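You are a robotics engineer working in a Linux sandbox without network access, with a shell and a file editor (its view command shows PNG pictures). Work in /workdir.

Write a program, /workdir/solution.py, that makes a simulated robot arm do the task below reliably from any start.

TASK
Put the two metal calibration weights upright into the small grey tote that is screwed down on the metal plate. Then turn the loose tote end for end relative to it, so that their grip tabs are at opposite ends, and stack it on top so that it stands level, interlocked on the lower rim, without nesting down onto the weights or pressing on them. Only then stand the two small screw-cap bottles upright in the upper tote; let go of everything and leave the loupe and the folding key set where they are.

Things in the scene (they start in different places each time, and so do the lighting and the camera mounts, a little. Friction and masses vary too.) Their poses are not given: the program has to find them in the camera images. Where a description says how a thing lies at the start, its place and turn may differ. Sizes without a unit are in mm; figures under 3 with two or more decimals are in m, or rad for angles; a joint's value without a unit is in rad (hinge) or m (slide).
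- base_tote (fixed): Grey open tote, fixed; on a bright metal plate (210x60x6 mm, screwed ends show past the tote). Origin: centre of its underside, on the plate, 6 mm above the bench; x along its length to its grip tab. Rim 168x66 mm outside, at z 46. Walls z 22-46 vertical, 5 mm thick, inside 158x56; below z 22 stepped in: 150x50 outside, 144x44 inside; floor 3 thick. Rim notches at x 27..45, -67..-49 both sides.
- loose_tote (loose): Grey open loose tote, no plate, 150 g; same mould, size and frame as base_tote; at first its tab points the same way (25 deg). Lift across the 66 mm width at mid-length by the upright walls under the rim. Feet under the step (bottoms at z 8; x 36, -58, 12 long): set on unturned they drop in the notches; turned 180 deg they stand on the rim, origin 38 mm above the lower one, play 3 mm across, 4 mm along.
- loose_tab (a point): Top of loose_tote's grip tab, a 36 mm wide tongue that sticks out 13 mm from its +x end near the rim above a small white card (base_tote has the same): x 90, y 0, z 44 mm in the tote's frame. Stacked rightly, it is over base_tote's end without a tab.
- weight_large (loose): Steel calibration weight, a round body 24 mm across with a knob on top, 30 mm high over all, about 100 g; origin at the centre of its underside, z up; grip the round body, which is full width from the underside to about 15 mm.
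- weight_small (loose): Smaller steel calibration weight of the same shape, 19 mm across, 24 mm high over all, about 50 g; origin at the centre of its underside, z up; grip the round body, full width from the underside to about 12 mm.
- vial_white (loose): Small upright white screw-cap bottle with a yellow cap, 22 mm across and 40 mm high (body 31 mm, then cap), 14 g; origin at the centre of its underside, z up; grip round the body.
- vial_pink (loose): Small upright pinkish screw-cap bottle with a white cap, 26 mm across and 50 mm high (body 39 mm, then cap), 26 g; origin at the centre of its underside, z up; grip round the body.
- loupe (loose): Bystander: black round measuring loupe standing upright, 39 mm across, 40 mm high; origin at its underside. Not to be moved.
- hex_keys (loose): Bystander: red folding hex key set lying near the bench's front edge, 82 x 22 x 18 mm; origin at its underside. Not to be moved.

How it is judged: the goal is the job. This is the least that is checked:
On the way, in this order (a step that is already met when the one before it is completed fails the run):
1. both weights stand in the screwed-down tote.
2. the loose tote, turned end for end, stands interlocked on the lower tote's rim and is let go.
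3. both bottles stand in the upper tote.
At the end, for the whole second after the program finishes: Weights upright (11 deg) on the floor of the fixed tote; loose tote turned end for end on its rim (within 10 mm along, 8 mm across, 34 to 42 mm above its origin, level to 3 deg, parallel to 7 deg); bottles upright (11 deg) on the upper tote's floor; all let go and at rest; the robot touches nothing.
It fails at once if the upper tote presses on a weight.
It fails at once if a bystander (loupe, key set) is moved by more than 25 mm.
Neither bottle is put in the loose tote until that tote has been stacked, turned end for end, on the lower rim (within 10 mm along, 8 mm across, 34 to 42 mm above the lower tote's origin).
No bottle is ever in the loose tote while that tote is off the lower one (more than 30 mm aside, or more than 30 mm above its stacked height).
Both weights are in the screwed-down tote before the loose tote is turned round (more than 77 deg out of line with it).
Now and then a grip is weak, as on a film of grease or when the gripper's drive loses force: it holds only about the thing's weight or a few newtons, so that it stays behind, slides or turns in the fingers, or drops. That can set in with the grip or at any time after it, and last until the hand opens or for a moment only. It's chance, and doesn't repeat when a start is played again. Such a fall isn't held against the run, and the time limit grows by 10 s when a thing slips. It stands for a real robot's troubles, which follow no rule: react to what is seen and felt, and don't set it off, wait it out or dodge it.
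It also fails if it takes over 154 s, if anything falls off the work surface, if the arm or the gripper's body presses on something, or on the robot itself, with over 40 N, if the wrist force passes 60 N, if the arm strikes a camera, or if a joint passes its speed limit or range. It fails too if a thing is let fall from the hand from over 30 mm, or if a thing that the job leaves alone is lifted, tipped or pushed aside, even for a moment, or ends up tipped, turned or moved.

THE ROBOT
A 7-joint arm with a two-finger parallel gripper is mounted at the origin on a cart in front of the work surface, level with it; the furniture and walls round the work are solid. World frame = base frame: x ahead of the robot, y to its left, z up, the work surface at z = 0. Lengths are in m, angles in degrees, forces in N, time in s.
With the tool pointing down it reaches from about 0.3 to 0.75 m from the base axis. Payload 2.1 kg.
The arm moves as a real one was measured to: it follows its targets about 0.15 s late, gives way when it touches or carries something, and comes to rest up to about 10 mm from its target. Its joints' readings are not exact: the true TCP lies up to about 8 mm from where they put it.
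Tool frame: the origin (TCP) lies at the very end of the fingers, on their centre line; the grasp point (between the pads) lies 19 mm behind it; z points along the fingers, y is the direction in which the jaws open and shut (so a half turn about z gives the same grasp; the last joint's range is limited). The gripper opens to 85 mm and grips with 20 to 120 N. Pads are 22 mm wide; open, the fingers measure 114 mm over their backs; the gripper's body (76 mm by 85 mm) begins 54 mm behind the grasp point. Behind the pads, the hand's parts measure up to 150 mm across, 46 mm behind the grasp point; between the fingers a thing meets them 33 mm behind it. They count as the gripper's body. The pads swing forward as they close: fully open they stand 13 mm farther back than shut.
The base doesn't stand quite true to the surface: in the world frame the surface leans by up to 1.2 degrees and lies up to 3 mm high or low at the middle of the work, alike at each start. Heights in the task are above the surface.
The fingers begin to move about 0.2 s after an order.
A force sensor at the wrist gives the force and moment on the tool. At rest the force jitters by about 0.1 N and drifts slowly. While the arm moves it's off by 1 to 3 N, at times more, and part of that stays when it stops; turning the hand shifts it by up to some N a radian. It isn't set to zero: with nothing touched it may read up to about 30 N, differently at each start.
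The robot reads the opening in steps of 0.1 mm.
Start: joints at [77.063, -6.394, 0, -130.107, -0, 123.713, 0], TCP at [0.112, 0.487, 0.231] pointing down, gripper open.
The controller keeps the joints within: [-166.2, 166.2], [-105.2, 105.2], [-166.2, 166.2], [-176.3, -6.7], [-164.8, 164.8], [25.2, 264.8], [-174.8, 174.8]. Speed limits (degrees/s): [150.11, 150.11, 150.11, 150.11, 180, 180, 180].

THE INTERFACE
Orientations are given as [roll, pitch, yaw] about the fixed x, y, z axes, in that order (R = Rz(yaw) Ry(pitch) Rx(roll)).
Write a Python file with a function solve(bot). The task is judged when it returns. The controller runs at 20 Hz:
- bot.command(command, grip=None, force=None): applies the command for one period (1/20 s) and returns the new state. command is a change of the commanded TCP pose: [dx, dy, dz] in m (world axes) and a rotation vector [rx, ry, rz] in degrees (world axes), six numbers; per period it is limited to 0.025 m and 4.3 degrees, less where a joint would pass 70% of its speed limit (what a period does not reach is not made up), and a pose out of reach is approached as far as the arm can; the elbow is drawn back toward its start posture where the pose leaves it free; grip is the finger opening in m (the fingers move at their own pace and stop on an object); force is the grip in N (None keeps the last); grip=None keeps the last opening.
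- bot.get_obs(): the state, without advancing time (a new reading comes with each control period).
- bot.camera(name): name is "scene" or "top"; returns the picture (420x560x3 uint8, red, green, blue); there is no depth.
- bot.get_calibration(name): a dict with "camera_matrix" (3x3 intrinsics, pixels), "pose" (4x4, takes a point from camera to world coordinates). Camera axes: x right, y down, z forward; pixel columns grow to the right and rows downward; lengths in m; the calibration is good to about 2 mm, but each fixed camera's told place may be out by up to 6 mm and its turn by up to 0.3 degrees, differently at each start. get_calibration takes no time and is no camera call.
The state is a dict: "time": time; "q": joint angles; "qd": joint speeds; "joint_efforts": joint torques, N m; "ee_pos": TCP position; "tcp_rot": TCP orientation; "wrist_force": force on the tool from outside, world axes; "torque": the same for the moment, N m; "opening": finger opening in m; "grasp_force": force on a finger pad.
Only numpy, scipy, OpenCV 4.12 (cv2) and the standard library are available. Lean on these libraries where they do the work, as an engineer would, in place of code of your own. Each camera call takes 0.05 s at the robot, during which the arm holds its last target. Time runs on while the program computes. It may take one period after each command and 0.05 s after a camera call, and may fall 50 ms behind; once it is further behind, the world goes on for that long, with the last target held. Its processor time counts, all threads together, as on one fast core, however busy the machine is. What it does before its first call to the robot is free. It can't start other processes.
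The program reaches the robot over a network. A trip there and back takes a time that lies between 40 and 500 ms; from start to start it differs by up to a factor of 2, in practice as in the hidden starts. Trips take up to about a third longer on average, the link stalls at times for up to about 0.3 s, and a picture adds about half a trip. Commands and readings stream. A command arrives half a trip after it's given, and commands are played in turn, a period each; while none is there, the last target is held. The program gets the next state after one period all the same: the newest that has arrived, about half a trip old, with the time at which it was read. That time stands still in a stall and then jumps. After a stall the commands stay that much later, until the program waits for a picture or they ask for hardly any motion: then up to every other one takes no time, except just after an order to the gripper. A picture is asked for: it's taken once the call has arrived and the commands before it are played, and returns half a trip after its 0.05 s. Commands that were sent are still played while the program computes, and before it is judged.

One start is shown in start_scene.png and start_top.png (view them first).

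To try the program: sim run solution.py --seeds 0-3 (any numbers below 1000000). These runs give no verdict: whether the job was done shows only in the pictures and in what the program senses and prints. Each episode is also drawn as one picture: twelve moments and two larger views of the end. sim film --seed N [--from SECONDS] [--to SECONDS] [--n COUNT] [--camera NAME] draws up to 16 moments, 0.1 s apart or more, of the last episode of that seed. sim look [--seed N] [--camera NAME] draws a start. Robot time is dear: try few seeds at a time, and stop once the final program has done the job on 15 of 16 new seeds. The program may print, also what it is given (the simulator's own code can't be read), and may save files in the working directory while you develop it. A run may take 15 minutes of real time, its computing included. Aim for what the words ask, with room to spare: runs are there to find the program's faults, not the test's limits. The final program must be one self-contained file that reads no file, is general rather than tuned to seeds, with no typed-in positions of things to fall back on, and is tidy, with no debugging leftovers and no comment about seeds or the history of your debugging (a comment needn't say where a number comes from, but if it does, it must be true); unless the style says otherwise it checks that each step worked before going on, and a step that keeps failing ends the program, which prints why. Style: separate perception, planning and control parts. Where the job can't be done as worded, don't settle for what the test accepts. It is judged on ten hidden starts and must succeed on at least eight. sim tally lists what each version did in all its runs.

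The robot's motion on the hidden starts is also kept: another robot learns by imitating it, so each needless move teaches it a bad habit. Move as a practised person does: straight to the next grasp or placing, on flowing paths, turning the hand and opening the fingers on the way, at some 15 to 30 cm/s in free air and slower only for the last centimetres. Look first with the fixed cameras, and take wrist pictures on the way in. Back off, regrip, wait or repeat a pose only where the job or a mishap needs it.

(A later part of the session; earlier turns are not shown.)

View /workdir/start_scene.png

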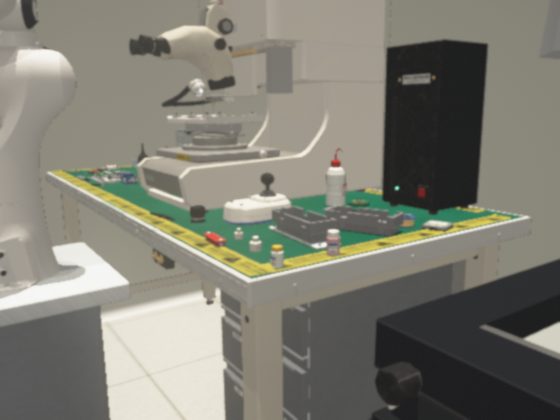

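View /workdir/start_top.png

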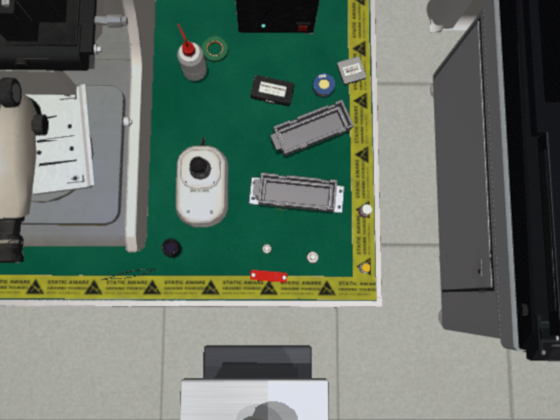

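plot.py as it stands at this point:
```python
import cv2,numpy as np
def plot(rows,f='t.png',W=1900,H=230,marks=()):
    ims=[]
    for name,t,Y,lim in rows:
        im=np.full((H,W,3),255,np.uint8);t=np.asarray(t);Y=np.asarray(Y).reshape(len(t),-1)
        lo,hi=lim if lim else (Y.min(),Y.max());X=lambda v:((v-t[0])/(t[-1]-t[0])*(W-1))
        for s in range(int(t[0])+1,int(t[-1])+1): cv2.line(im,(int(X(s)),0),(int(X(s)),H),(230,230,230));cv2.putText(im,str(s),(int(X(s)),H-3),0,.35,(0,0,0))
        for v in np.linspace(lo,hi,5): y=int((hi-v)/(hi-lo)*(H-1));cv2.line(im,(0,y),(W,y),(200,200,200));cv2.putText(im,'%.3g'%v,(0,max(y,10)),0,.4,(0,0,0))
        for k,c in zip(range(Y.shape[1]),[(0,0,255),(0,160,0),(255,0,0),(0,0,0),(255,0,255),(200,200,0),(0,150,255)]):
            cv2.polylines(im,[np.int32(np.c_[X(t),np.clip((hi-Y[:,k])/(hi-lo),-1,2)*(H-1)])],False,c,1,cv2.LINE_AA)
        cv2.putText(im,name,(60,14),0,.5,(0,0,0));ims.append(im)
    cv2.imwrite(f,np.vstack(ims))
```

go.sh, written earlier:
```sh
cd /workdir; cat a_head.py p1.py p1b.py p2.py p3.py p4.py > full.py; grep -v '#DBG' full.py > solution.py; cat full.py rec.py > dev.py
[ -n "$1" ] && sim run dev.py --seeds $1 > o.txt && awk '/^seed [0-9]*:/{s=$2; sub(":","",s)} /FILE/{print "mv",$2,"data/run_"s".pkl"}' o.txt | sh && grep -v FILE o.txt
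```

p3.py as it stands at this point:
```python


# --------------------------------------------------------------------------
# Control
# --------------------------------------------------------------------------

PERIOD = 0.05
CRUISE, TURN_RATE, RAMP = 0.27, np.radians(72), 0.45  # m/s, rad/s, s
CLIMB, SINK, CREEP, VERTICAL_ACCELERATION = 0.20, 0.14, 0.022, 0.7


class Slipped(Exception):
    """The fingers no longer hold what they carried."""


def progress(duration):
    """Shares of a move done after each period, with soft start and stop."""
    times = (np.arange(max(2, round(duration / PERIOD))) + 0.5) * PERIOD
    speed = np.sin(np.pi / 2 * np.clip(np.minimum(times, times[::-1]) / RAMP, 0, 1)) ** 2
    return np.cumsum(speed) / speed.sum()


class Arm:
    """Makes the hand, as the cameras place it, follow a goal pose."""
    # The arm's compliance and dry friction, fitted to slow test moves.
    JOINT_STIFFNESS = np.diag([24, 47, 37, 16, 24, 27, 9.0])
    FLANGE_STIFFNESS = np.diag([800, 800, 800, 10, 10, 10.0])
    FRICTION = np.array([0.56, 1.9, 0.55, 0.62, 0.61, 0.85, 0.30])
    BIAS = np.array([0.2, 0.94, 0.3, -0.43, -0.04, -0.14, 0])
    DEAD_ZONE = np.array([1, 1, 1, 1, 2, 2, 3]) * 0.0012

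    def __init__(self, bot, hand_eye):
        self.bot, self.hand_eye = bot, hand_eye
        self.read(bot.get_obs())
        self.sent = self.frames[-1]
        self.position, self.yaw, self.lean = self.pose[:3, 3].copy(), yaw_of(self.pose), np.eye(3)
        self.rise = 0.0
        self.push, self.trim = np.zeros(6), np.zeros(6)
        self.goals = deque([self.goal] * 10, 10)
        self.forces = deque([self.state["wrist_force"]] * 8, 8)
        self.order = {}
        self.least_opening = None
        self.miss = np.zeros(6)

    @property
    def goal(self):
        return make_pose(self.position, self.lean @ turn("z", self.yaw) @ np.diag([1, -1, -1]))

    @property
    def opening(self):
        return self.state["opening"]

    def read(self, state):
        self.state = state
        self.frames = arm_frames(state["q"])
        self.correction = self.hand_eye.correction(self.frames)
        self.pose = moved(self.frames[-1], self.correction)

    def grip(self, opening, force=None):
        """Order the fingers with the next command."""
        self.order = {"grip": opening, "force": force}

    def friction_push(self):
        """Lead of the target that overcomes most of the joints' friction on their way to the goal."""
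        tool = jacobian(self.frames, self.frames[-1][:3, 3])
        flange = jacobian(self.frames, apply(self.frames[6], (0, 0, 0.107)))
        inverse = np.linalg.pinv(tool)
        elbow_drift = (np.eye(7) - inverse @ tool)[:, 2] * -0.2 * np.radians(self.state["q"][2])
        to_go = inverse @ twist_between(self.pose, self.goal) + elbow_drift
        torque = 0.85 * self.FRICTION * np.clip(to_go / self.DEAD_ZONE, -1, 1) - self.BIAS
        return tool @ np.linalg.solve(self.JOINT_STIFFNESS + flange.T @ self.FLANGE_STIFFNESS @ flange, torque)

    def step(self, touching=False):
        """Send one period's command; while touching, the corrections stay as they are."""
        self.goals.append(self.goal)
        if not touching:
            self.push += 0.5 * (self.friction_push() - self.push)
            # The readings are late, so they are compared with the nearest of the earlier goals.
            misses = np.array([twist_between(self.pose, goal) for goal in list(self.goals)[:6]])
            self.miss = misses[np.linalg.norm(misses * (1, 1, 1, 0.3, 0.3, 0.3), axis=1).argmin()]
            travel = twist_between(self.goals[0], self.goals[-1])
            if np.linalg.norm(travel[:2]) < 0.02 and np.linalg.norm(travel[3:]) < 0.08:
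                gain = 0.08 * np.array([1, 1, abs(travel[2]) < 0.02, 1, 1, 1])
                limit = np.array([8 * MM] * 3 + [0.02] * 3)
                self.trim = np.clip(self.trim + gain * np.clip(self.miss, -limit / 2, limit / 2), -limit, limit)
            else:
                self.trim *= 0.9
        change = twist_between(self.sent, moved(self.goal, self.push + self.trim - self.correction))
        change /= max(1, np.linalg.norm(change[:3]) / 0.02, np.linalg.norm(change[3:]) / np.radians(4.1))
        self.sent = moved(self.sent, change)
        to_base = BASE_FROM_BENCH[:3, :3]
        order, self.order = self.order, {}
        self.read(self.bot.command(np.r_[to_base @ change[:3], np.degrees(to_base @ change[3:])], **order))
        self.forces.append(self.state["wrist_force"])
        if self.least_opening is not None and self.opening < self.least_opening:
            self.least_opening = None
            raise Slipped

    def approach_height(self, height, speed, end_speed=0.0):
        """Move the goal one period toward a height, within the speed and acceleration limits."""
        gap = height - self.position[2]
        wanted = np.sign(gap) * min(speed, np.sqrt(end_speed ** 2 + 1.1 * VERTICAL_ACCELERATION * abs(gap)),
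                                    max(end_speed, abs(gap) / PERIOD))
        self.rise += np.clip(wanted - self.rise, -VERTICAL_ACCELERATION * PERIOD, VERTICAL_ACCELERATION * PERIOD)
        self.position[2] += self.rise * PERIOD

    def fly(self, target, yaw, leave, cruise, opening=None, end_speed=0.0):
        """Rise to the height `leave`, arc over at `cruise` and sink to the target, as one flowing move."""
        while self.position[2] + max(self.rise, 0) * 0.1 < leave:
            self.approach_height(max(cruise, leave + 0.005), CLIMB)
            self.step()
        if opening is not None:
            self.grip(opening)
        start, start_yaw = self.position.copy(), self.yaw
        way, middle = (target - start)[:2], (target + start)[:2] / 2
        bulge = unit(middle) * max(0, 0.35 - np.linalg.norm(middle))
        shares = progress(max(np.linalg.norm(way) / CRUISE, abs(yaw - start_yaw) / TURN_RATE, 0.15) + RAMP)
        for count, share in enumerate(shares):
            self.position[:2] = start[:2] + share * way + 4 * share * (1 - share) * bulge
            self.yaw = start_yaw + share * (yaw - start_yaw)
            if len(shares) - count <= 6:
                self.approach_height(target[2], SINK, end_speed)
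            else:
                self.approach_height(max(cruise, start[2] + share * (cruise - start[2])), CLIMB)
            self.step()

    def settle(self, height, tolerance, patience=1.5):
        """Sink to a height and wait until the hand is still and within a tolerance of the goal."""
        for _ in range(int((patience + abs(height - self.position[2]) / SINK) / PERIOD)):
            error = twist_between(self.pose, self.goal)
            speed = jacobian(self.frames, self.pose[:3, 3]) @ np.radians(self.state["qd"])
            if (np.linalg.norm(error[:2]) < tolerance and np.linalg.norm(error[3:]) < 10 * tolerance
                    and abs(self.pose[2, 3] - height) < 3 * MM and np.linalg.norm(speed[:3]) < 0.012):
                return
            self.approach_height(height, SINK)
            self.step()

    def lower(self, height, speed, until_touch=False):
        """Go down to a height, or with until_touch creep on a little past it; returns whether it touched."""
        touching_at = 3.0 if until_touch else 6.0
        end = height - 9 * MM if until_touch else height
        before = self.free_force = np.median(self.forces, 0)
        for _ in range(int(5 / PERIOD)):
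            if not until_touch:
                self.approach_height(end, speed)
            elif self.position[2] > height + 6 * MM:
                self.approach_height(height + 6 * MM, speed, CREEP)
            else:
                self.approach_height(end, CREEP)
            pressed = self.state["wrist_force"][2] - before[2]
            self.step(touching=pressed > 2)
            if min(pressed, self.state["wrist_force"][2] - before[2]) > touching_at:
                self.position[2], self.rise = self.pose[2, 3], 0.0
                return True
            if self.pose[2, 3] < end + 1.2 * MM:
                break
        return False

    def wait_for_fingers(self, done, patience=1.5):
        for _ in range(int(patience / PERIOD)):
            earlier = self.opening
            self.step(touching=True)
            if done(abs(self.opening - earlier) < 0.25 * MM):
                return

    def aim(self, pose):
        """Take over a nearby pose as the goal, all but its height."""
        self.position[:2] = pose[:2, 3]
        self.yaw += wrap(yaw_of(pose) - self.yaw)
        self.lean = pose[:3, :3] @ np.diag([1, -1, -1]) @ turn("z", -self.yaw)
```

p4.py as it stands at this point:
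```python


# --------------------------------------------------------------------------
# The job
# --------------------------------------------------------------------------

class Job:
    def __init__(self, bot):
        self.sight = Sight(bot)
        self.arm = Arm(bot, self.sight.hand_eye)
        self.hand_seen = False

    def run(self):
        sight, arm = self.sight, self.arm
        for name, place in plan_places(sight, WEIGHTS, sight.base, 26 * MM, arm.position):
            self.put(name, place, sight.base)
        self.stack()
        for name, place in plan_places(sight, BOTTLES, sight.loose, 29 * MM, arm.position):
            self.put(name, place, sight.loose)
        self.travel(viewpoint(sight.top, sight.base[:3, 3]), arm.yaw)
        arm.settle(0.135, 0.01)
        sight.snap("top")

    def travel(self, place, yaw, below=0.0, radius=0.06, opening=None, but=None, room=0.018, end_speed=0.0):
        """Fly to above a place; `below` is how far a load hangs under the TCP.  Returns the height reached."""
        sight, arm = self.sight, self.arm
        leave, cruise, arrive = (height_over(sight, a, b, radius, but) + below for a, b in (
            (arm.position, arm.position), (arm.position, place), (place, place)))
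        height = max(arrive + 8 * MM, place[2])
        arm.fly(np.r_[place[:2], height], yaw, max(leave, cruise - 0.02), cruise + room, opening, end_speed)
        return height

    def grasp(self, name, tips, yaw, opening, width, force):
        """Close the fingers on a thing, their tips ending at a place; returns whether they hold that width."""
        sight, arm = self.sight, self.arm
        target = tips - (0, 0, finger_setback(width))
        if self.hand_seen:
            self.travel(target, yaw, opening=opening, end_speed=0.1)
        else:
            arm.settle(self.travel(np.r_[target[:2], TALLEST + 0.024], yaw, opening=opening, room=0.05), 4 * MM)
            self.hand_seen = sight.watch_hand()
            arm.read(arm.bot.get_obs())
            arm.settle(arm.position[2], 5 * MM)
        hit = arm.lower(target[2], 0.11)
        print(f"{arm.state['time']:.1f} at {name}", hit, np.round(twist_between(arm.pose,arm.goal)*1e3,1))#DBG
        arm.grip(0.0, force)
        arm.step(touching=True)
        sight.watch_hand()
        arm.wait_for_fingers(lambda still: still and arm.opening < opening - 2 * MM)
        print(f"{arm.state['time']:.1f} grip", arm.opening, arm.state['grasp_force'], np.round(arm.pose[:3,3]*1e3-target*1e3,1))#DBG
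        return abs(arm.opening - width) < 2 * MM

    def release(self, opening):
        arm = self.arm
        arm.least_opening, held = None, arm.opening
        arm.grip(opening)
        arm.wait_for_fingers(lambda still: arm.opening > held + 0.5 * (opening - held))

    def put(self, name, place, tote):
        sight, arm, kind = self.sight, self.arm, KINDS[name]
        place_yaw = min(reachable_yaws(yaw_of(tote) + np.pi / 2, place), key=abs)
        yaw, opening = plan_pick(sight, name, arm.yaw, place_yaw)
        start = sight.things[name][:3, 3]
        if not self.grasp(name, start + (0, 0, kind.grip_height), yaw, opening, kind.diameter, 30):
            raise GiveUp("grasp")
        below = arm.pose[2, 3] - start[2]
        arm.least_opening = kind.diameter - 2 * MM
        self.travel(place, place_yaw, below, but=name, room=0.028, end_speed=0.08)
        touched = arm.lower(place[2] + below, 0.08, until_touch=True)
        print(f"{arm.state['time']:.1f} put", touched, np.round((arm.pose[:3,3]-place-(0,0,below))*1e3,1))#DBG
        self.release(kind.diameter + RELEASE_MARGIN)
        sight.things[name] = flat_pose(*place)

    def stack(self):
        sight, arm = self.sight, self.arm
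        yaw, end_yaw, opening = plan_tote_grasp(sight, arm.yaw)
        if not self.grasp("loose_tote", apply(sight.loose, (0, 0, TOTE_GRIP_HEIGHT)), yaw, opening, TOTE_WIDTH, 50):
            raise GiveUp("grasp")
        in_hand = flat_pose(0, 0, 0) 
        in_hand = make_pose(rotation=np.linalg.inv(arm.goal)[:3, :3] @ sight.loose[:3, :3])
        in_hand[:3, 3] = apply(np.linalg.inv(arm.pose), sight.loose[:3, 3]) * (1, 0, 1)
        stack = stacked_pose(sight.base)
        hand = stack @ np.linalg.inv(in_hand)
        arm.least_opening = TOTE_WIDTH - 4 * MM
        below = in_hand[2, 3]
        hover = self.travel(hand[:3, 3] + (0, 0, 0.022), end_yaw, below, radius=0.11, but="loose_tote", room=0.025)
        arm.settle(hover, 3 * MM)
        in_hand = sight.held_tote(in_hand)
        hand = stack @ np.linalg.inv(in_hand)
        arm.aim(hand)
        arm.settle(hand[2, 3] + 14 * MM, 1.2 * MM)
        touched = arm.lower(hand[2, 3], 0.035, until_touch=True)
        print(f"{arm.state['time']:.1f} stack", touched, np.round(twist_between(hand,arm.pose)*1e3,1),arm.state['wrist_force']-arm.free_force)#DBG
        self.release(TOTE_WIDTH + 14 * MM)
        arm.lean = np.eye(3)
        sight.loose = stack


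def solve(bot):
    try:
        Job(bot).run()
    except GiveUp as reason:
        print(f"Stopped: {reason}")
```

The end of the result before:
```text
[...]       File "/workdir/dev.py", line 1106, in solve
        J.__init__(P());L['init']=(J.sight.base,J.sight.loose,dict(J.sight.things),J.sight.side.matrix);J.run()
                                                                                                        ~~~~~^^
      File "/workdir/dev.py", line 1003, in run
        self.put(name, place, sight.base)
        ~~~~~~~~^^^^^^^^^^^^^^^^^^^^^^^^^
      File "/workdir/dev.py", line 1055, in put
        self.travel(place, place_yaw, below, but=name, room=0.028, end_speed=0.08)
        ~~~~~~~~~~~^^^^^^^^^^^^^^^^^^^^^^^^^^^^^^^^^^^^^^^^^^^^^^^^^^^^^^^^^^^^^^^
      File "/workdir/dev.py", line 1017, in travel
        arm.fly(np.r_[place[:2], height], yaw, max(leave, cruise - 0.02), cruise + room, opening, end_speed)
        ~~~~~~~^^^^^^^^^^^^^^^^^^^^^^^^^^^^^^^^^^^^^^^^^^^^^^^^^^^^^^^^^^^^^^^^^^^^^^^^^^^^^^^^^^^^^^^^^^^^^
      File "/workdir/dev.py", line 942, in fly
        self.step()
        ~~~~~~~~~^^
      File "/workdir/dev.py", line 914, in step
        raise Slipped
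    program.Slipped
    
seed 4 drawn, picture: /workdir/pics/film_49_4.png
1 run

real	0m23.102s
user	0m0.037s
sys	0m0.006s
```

```bash
cd /workdir; cat > lg.py <<'E'
import sys,pickle
exec(open('full.py').read())
from plot import plot
np.set_printoptions(precision=2,suppress=True,linewidth=200)
L=pickle.load(open(f'data/run_{sys.argv[1]}.pkl','rb'));S=L['steps']
t=np.array([s[2]['time'] for s in S]);k=(t>=float(sys.argv[2]))&(t<=float(sys.argv[3]));S=[s for s,a in zip(S,k) if a];t=t[k]
P=[moved(arm_frames(s[2]['q'])[-1],s[4]) for s in S];E=np.array([twist_between(s[3],p) for s,p in zip(S,P)])
F=np.array([s[2]['wrist_force'] for s in S]);M=np.array([s[2]['torque'] for s in S]);X=np.array([p[:3,3] for p in P])
plot([('err mm',t,E[:,:3]*1e3,(-10,10)),('rot',t,np.degrees(E[:,3:]),(-2,2)),('z,goal',t,np.c_[X[:,2],[s[3][2,3] for s in S]]*1e3,(0,160)),('speed',t,np.r_[0,np.linalg.norm(np.diff(X,axis=0),axis=1)/np.maximum(np.diff(t),.03)],(0,.4)),('F',t,F-F[0],(-12,12)),('M',t,M-M[0],(-.6,.6)),('open,gf',t,[[s[2]['opening']*1e3,s[2]['grasp_force']] for s in S],(0,88)),('trim',t,[s[5][:3]*1e3 for s in S],(-8,8))],H=190)
if len(sys.argv)>4:
    for s,e,x in zip(S,E,X): print('%.2f'%s[2]['time'],x*1e3,e[:3]*1e3,s[2]['wrist_force']-F[0],s[2]['torque']-M[0],'%.1f %.1f'%(s[2]['opening']*1e3,s[2]['grasp_force']),s[1])
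E
python3 lg.py 4 0 99; python3 - <<'E'
import pickle
for s in pickle.load(open('/workdir/data/run_4.pkl','rb'))['steps'][-22:]: print(round(s[2]['time'],2),round(s[2]['opening']*1e3,1),round(s[2]['grasp_force'],1),s[2]['ee_pos'].round(4))
E
```

View /workdir/t.png

```text
5.42 46.0 0.0 [0.4451 0.0034 0.0419]
5.47 46.0 0.0 [0.4448 0.0034 0.0349]
5.52 46.0 0.0 [0.4447 0.0034 0.0303]
5.58 46.0 0.0 [0.445  0.0033 0.0244]
5.61 46.0 0.0 [0.4453 0.0032 0.0213]
5.67 46.0 0.0 [0.4463 0.0031 0.0168]
5.71 46.0 0.0 [0.4471 0.003  0.0143]
5.77 46.0 0.0 [0.4483 0.0029 0.012 ]
5.82 46.0 0.0 [0.4494 0.0029 0.0111]
6.23 22.9 14.7 [0.4512 0.0034 0.0112]
6.28 22.3 29.5 [0.4515 0.0034 0.0113]
6.33 22.3 29.5 [0.4515 0.0035 0.0113]
6.38 22.3 29.5 [0.4515 0.0035 0.0113]
6.44 22.3 29.6 [0.4514 0.0035 0.0113]
6.48 22.3 29.7 [0.4514 0.0035 0.0113]
6.54 23.3 5.6 [0.4514 0.0035 0.0112]
6.59 23.5 2.7 [0.4516 0.0036 0.0113]
6.62 23.5 2.3 [0.4518 0.0036 0.0117]
6.69 23.5 1.0 [0.4531 0.004  0.0141]
6.74 23.4 0.9 [0.4538 0.0046 0.018 ]
6.78 23.3 1.4 [0.4543 0.0052 0.0228]
6.84 17.2 0.1 [0.4552 0.0064 0.0322]
```

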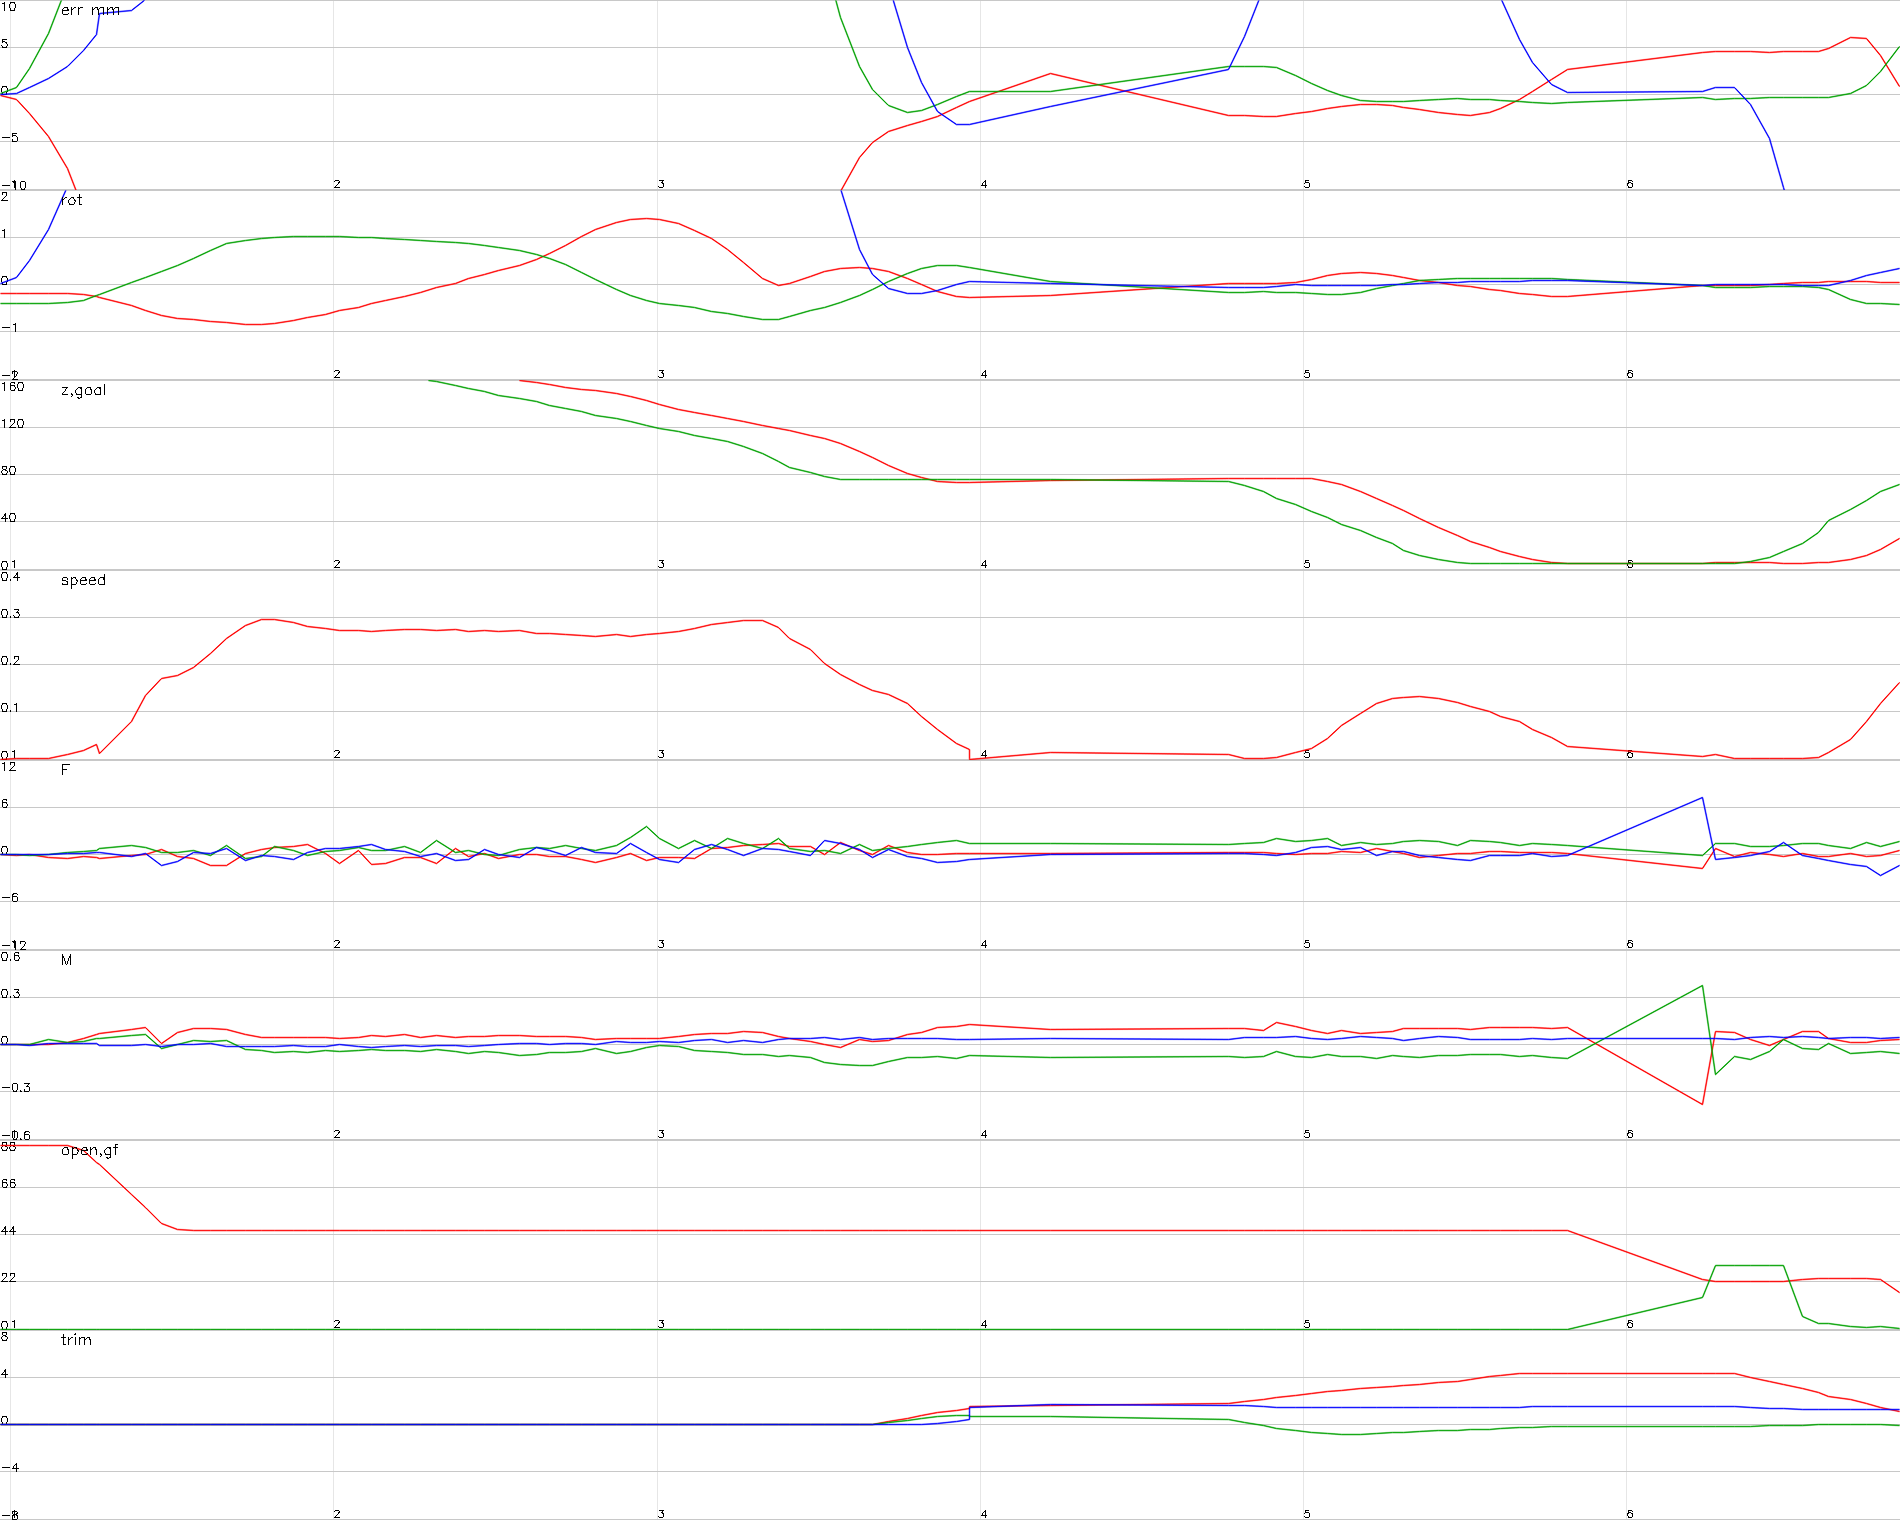

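```bash
cd /workdir; python3 - <<'E'
s=open('p3.py').read()
s=s.replace('''            if np.linalg.norm(travel[:2]) < 0.02 and np.linalg.norm(travel[3:]) < 0.08:
                gain = 0.08 * np.array([1, 1, abs(travel[2]) < 0.02, 1, 1, 1])
''','''            if np.linalg.norm(travel[:3]) < 0.018 and np.linalg.norm(travel[3:]) < 0.08:
                gain = 0.08
''')
s=s.replace('''        if self.least_opening is not None and self.opening < self.least_opening:
            self.least_opening = None
            raise Slipped
''','''        self.squeezes.append(self.state["grasp_force"])
        if self.opening < self.least_opening or max(self.squeezes) < self.least_squeeze:
            self.least_opening = self.least_squeeze = -1.0
            print(f"{self.state['time']:.1f} SLIP", self.opening, self.squeezes, self.pose[:3,3])#DBG
            raise Slipped
''').replace("        self.least_opening = None\n        self.miss","        self.squeezes = deque([0.0], 2)\n        self.least_opening = self.least_squeeze = -1.0\n        self.miss")
s=s.replace("        if opening is not None:\n            self.grip(opening)\n","        self.least_squeeze = -1.0\n        if opening is not None:\n            self.grip(opening)\n")
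open('p3.py','w').write(s)
s=open('p4.py').read()
s=s.replace("arm.least_opening, held = None, arm.opening","arm.least_opening, held = -1.0, arm.opening").replace("< 2 * MM\n\n    def release","< 3 * MM\n\n    def release")
s=s.replace("arm.least_opening = kind.diameter - 2 * MM","arm.least_opening = 4 * MM").replace("TOTE_WIDTH - 4 * MM","TOTE_WIDTH - 8 * MM")
s=s.replace('''            self.put(name, place, sight.base)
        self.stack()''','''            self.tryit(self.put,name, place, sight.base)
        self.tryit(self.stack)''').replace("self.put(name, place, sight.loose)","self.tryit(self.put,name, place, sight.loose)")
s=s.replace('''    def travel(''','''    def tryit(self,f,*a):
        try: f(*a)
        except Slipped:
            self.travel(np.array([.2,.28,.18]),self.arm.yaw);self.arm.settle(.18,.01);self.sight.snap('top');self.sight.snap('scene');raise GiveUp('slip')

    def travel(''',1)
open('p4.py','w').write(s)
E
time bash go.sh 0-3
```

```text
seed 0: ran (42.32 s, 0.6 s of it while the program computed)
  peaks (forces smoothed over 0.04 s; joint_speed as a share of its limit): {'wrist_N': 10.45, 'joint_speed': 0.44}
  printed:
    pick weight_small [1.865 0.609 0.041 0.01 ]
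      surprise [-0.9 -5.9]
      surprise [-0.4  1.1  2.6]
    6.2 at weight_small False [ 2.5  1.1 -0.1  5.1 -2.7  0.7]
      surprise [0.1 0.2]
      surprise [-0.9 -0.4 -0.3]
    6.8 grip 0.017157000000000002 29.848893898604274 [ 1.   0.3 -0.1]
    9.4 put True [-0.3  0.3 -0.1]
    pick weight_large [ 0.    -0.177  0.046  0.055]
    12.3 at weight_large False [ 2.4 -1.3  0.5  0.6 -6.3  0. ]
      surprise [1.2 0.9]
      surprise [ 0.1 -1.4 -1.6]
    13.0 grip 0.022477 29.439166275551543 [ 1.1 -0.6 -0.1]
    15.9 put True [ 1.   0.1 -2.4]
    tote [-39.  80.] 0.087
    18.5 at loose_tote False [ 3.4  0.2  2.   1.  -7.5 -0.3]
      surprise [0.1 1.2]
      surprise [1.4 0.9 2.2]
    19.2 grip 0.06517 59.896328528411686 [ 1.6 -2.2 -0.4]
    held [-0.4 -1.6 -1.   1.2 -0. ]
    24.4 stack True [ 0.6 -0.4 -0.1 -2.1  1.   0.3] [-0.94233555  0.00879171  5.88401344]
    pick vial_pink [ 1.572 -0.177  0.048  0.024]
    28.3 at vial_pink False [ 4.7  1.  -0.3 -0.5 -3.7  0.4]
      surprise [-0.2  0. ]
      surprise [-0.2 -1.7 -1.1]
    29.1 grip 0.024738000000000003 29.49470392690273 [ 2.1 -0.3 -0.5]
    31.8 put True [ 0.5  0.7 -0.2]
    pick vial_white [ 0.    -0.177  0.044  0.024]
    34.6 at vial_white False [ 2.4  0.2  0.5  1.8 -5.6 -2.1]
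      surprise [ 0.2 -0.1]
      surprise [ 0.3 -0.5  1.2]
    35.3 grip 0.020482 30.1352608948946 [ 2.  -0.5  0. ]
    38.0 put True [ 0.1  0.1 -0.4]
seed 1: ran (39.93 s, 0.78 s of it while the program computed)
  peaks (forces smoothed over 0.04 s; joint_speed as a share of its limit): {'wrist_N': 6.87, 'joint_speed': 0.46}
  printed:
    pick weight_large [1.918 1.531 0.046 0.015]
      surprise [-6.1  2.2]
      surprise [-1.6  0.8 -0.2]
    6.3 at weight_large False [ 3.  -0.6 -0.8  0.6 -6.6  0.8]
      surprise [-0.3 -0. ]
      surprise [-0.9  0.1 -0.9]
    6.8 grip 0.022477 29.389243744080886 [ 1.2  0.2 -1. ]
    9.8 put True [-1.5  0.3  0. ]
    pick weight_small [ 4.018 -0.825  0.033  0.01 ]
    12.5 at weight_small False [ 3.6  0.9  0.4  6.5 -7.3 -3.8]
      surprise [0.  0.7]
      surprise [-2.3 -0.6 -3.4]
    13.0 grip 0.01729 29.265981387616193 [ 0.7  0.6 -1. ]
    15.7 put True [-1.1  0.8  0.1]
    tote [23. 95.] 0.093
    18.5 at loose_tote False [ 3.9 -1.2 -0.4 -3.5 -3.9  2.4]
      surprise [0.1 0.3]
      surprise [-0.3  1.3  0.8]
    19.0 grip 0.06517 58.07464646495646 [ 2.7 -1.5 -0.5]
    held [-1.5  1.3 -2.1  0.1  0. ]
    22.9 stack True [-1.4 -0.   5.3  0.4  1.2  0.1] [-1.81601639  0.16758775  6.20310694]
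    pick vial_pink [1.571 0.091 0.048 0.043]
    26.1 at vial_pink False [ 2.4  0.   1.1  2.8 -4.4 -2.1]
      surprise [0.6 0.1]
      surprise [-1.3 -0.3  2.2]
    26.6 grip 0.024871 30.048637679137755 [ 1.7 -0.  -0. ]
    29.3 put True [ 0.2 -0.1 -2.3]
    pick vial_white [0.288 0.222 0.044 0.012]
    32.3 at vial_white False [ 2.6  0.1 -0.8 -0.7 -4.9 -0.8]
      surprise [ 0.3 -0.6]
      surprise [-0.1 -0.8  0.1]
    33.0 grip 0.020615 30.820666323706973 [ 1.9  0.1 -0.3]
    36.1 put True [-0.4  0.1 -0.1]
seed 2: ran (43.98 s, 0.38 s of it while the program computed)
  peaks (forces smoothed over 0.04 s; joint_speed as a share of its limit): {'wrist_N': 11.74, 'joint_speed': 0.39}
  printed:
    pick weight_large [ 1.489 -0.148  0.046  0.036]
      surprise [-0.4 -6.1]
      surprise [-1.5  1.5 -3.5]
    6.8 at weight_large False [ 2.4 -1.   0.1  1.6 -5.1  0.9]
      surprise [ 0.  -0.1]
      surprise [-0.7 -1.  -5. ]
    7.4 grip 0.022344000000000003 29.45427837286843 [ 1.5 -0.1  0.2]
    10.0 put True [-1.3  0.3 -0. ]
    pick weight_small [1.44  0.507 0.041 0.012]
    12.7 at weight_small False [ 2.5 -0.8  0.7 -1.9 -4.6 -4. ]
      surprise [-0.6 -1. ]
      surprise [ 0.4 -0.2  0.6]
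    13.4 grip 0.01729 30.077886698818475 [ 2.7 -0.5 -0.3]
    16.0 put True [-0.8 -0.3 -0.1]
    tote [-92.  82.] 0.018
    19.1 at loose_tote False [ 3.  -0.9  4.1  0.7 -7.4 -2. ]
      surprise [-0.8 -0.2]
      surprise [ 1.1  0.5 -1.5]
    19.9 grip 0.06517 59.19264167547226 [ 2.8  0.9 -0.5]
    held [-6.8  0.1 -1.2  0.9 -1.3]
    25.7 stack True [ 0.3 -0.1 -1.7 -1.6  0.9 -3. ] [-2.47323763  0.86680746 10.06862104]
    pick vial_white [ 1.59  -0.148  0.044  0.045]
    29.3 at vial_white False [ 2.7 -1.3  0.   1.6 -5.1  0.7]
      surprise [0.4 0.1]
      surprise [ 0.  -1.  -6.8]
    30.0 grip 0.020615 30.52018217727891 [ 1.8 -0.5  0.2]
    32.9 put True [ 0.2 -0.4 -0.2]
    pick vial_pink [ 0.    -0.148  0.048  0.038]
    36.1 at vial_pink False [ 4.5  0.5 -1.  -1.3 -3.1  0.4]
      surprise [-0.8  0.4]
      surprise [ 0.5 -1.6 -5.1]
    36.9 grip 0.024605000000000002 29.958785141352564 [ 2.2 -0.4 -0.3]
    39.7 put True [ 0.5 -0.1 -0.1]
seed 3: ran (41.89 s, 0.7 s of it while the program computed)
  peaks (forces smoothed over 0.04 s; joint_speed as a share of its limit): {'wrist_N': 11.89, 'joint_speed': 0.46}
  printed:
    pick weight_small [1.307 0.034 0.041 0.035]
      surprise [ 3.  -2.6]
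      surprise [-0.5  3.4 -3.4]
    6.0 at weight_small False [ 2.8 -0.5 -0.9  3.  -4.4  1.3]
      surprise [0.5 0.3]
      surprise [-0.3 -0.6 -7.9]
    6.6 grip 0.017024 29.343561041605426 [ 1.4  0.  -0.1]
    9.2 put True [-0.6  0.5 -0.1]
    pick weight_large [0.    0.034 0.046 0.025]
    11.9 at weight_large False [ 2.9 -1.1  0.2  1.9 -6.4 -0.7]
      surprise [ 1.2 -0.5]
      surprise [-1.  -0.9 -8.2]
    12.6 grip 0.022344000000000003 29.633407956571318 [ 1.9 -0.7  0.1]
    15.2 put True [-1.2  0.8 -0.1]
    tote [ 91. -88.] 0.005
    18.5 at loose_tote False [ 2.9 -0.3  1.4 -3.5 -6.3  1.8]
      surprise [-1.3  1.3]
      surprise [-0.6  0.9 -0.8]
    19.3 grip 0.06517 60.96335484646261 [ 2.6 -0.3 -1.2]
    held [-1.2  0.2 -0.8  0.1 -0.8]
    25.2 stack True [-0.2 -0.2 -0.7 -1.1  0.3 -0.3] [-0.37489306  0.11708154  4.01160603]
    pick vial_pink [ 1.897 -1.537  0.048  0.012]
    28.0 at vial_pink False [ 3.4  0.2 -0.8  0.8 -8.6 -2. ]
      surprise [-0.7 -0.4]
      surprise [ 0.4  0.4 -0.8]
    28.6 grip 0.024738000000000003 29.820255857230222 [ 1.1  0.4 -0.6]
    32.0 put True [ 0.2  0.8 -0.3]
    pick vial_white [0.    0.034 0.044 0.039]
    34.6 at vial_white False [ 2.5  0.1  0.9  1.5 -4.8 -1.6]
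      surprise [ 0.8 -0.5]
      surprise [ 0.  -0.4 -9. ]
    35.2 grip 0.020615 29.85428214436979 [ 1.7 -0.9 -0. ]
    37.9 put True [ 0.3  0.7 -0.3]
seed 0 drawn, picture: /workdir/pics/film_53_0.png
seed 1 drawn, picture: /workdir/pics/film_53_1.png
seed 2 drawn, picture: /workdir/pics/film_53_2.png
seed 3 drawn, picture: /workdir/pics/film_53_3.png
4 run

real	1m1.959s
user	0m0.039s
sys	0m0.012s
```

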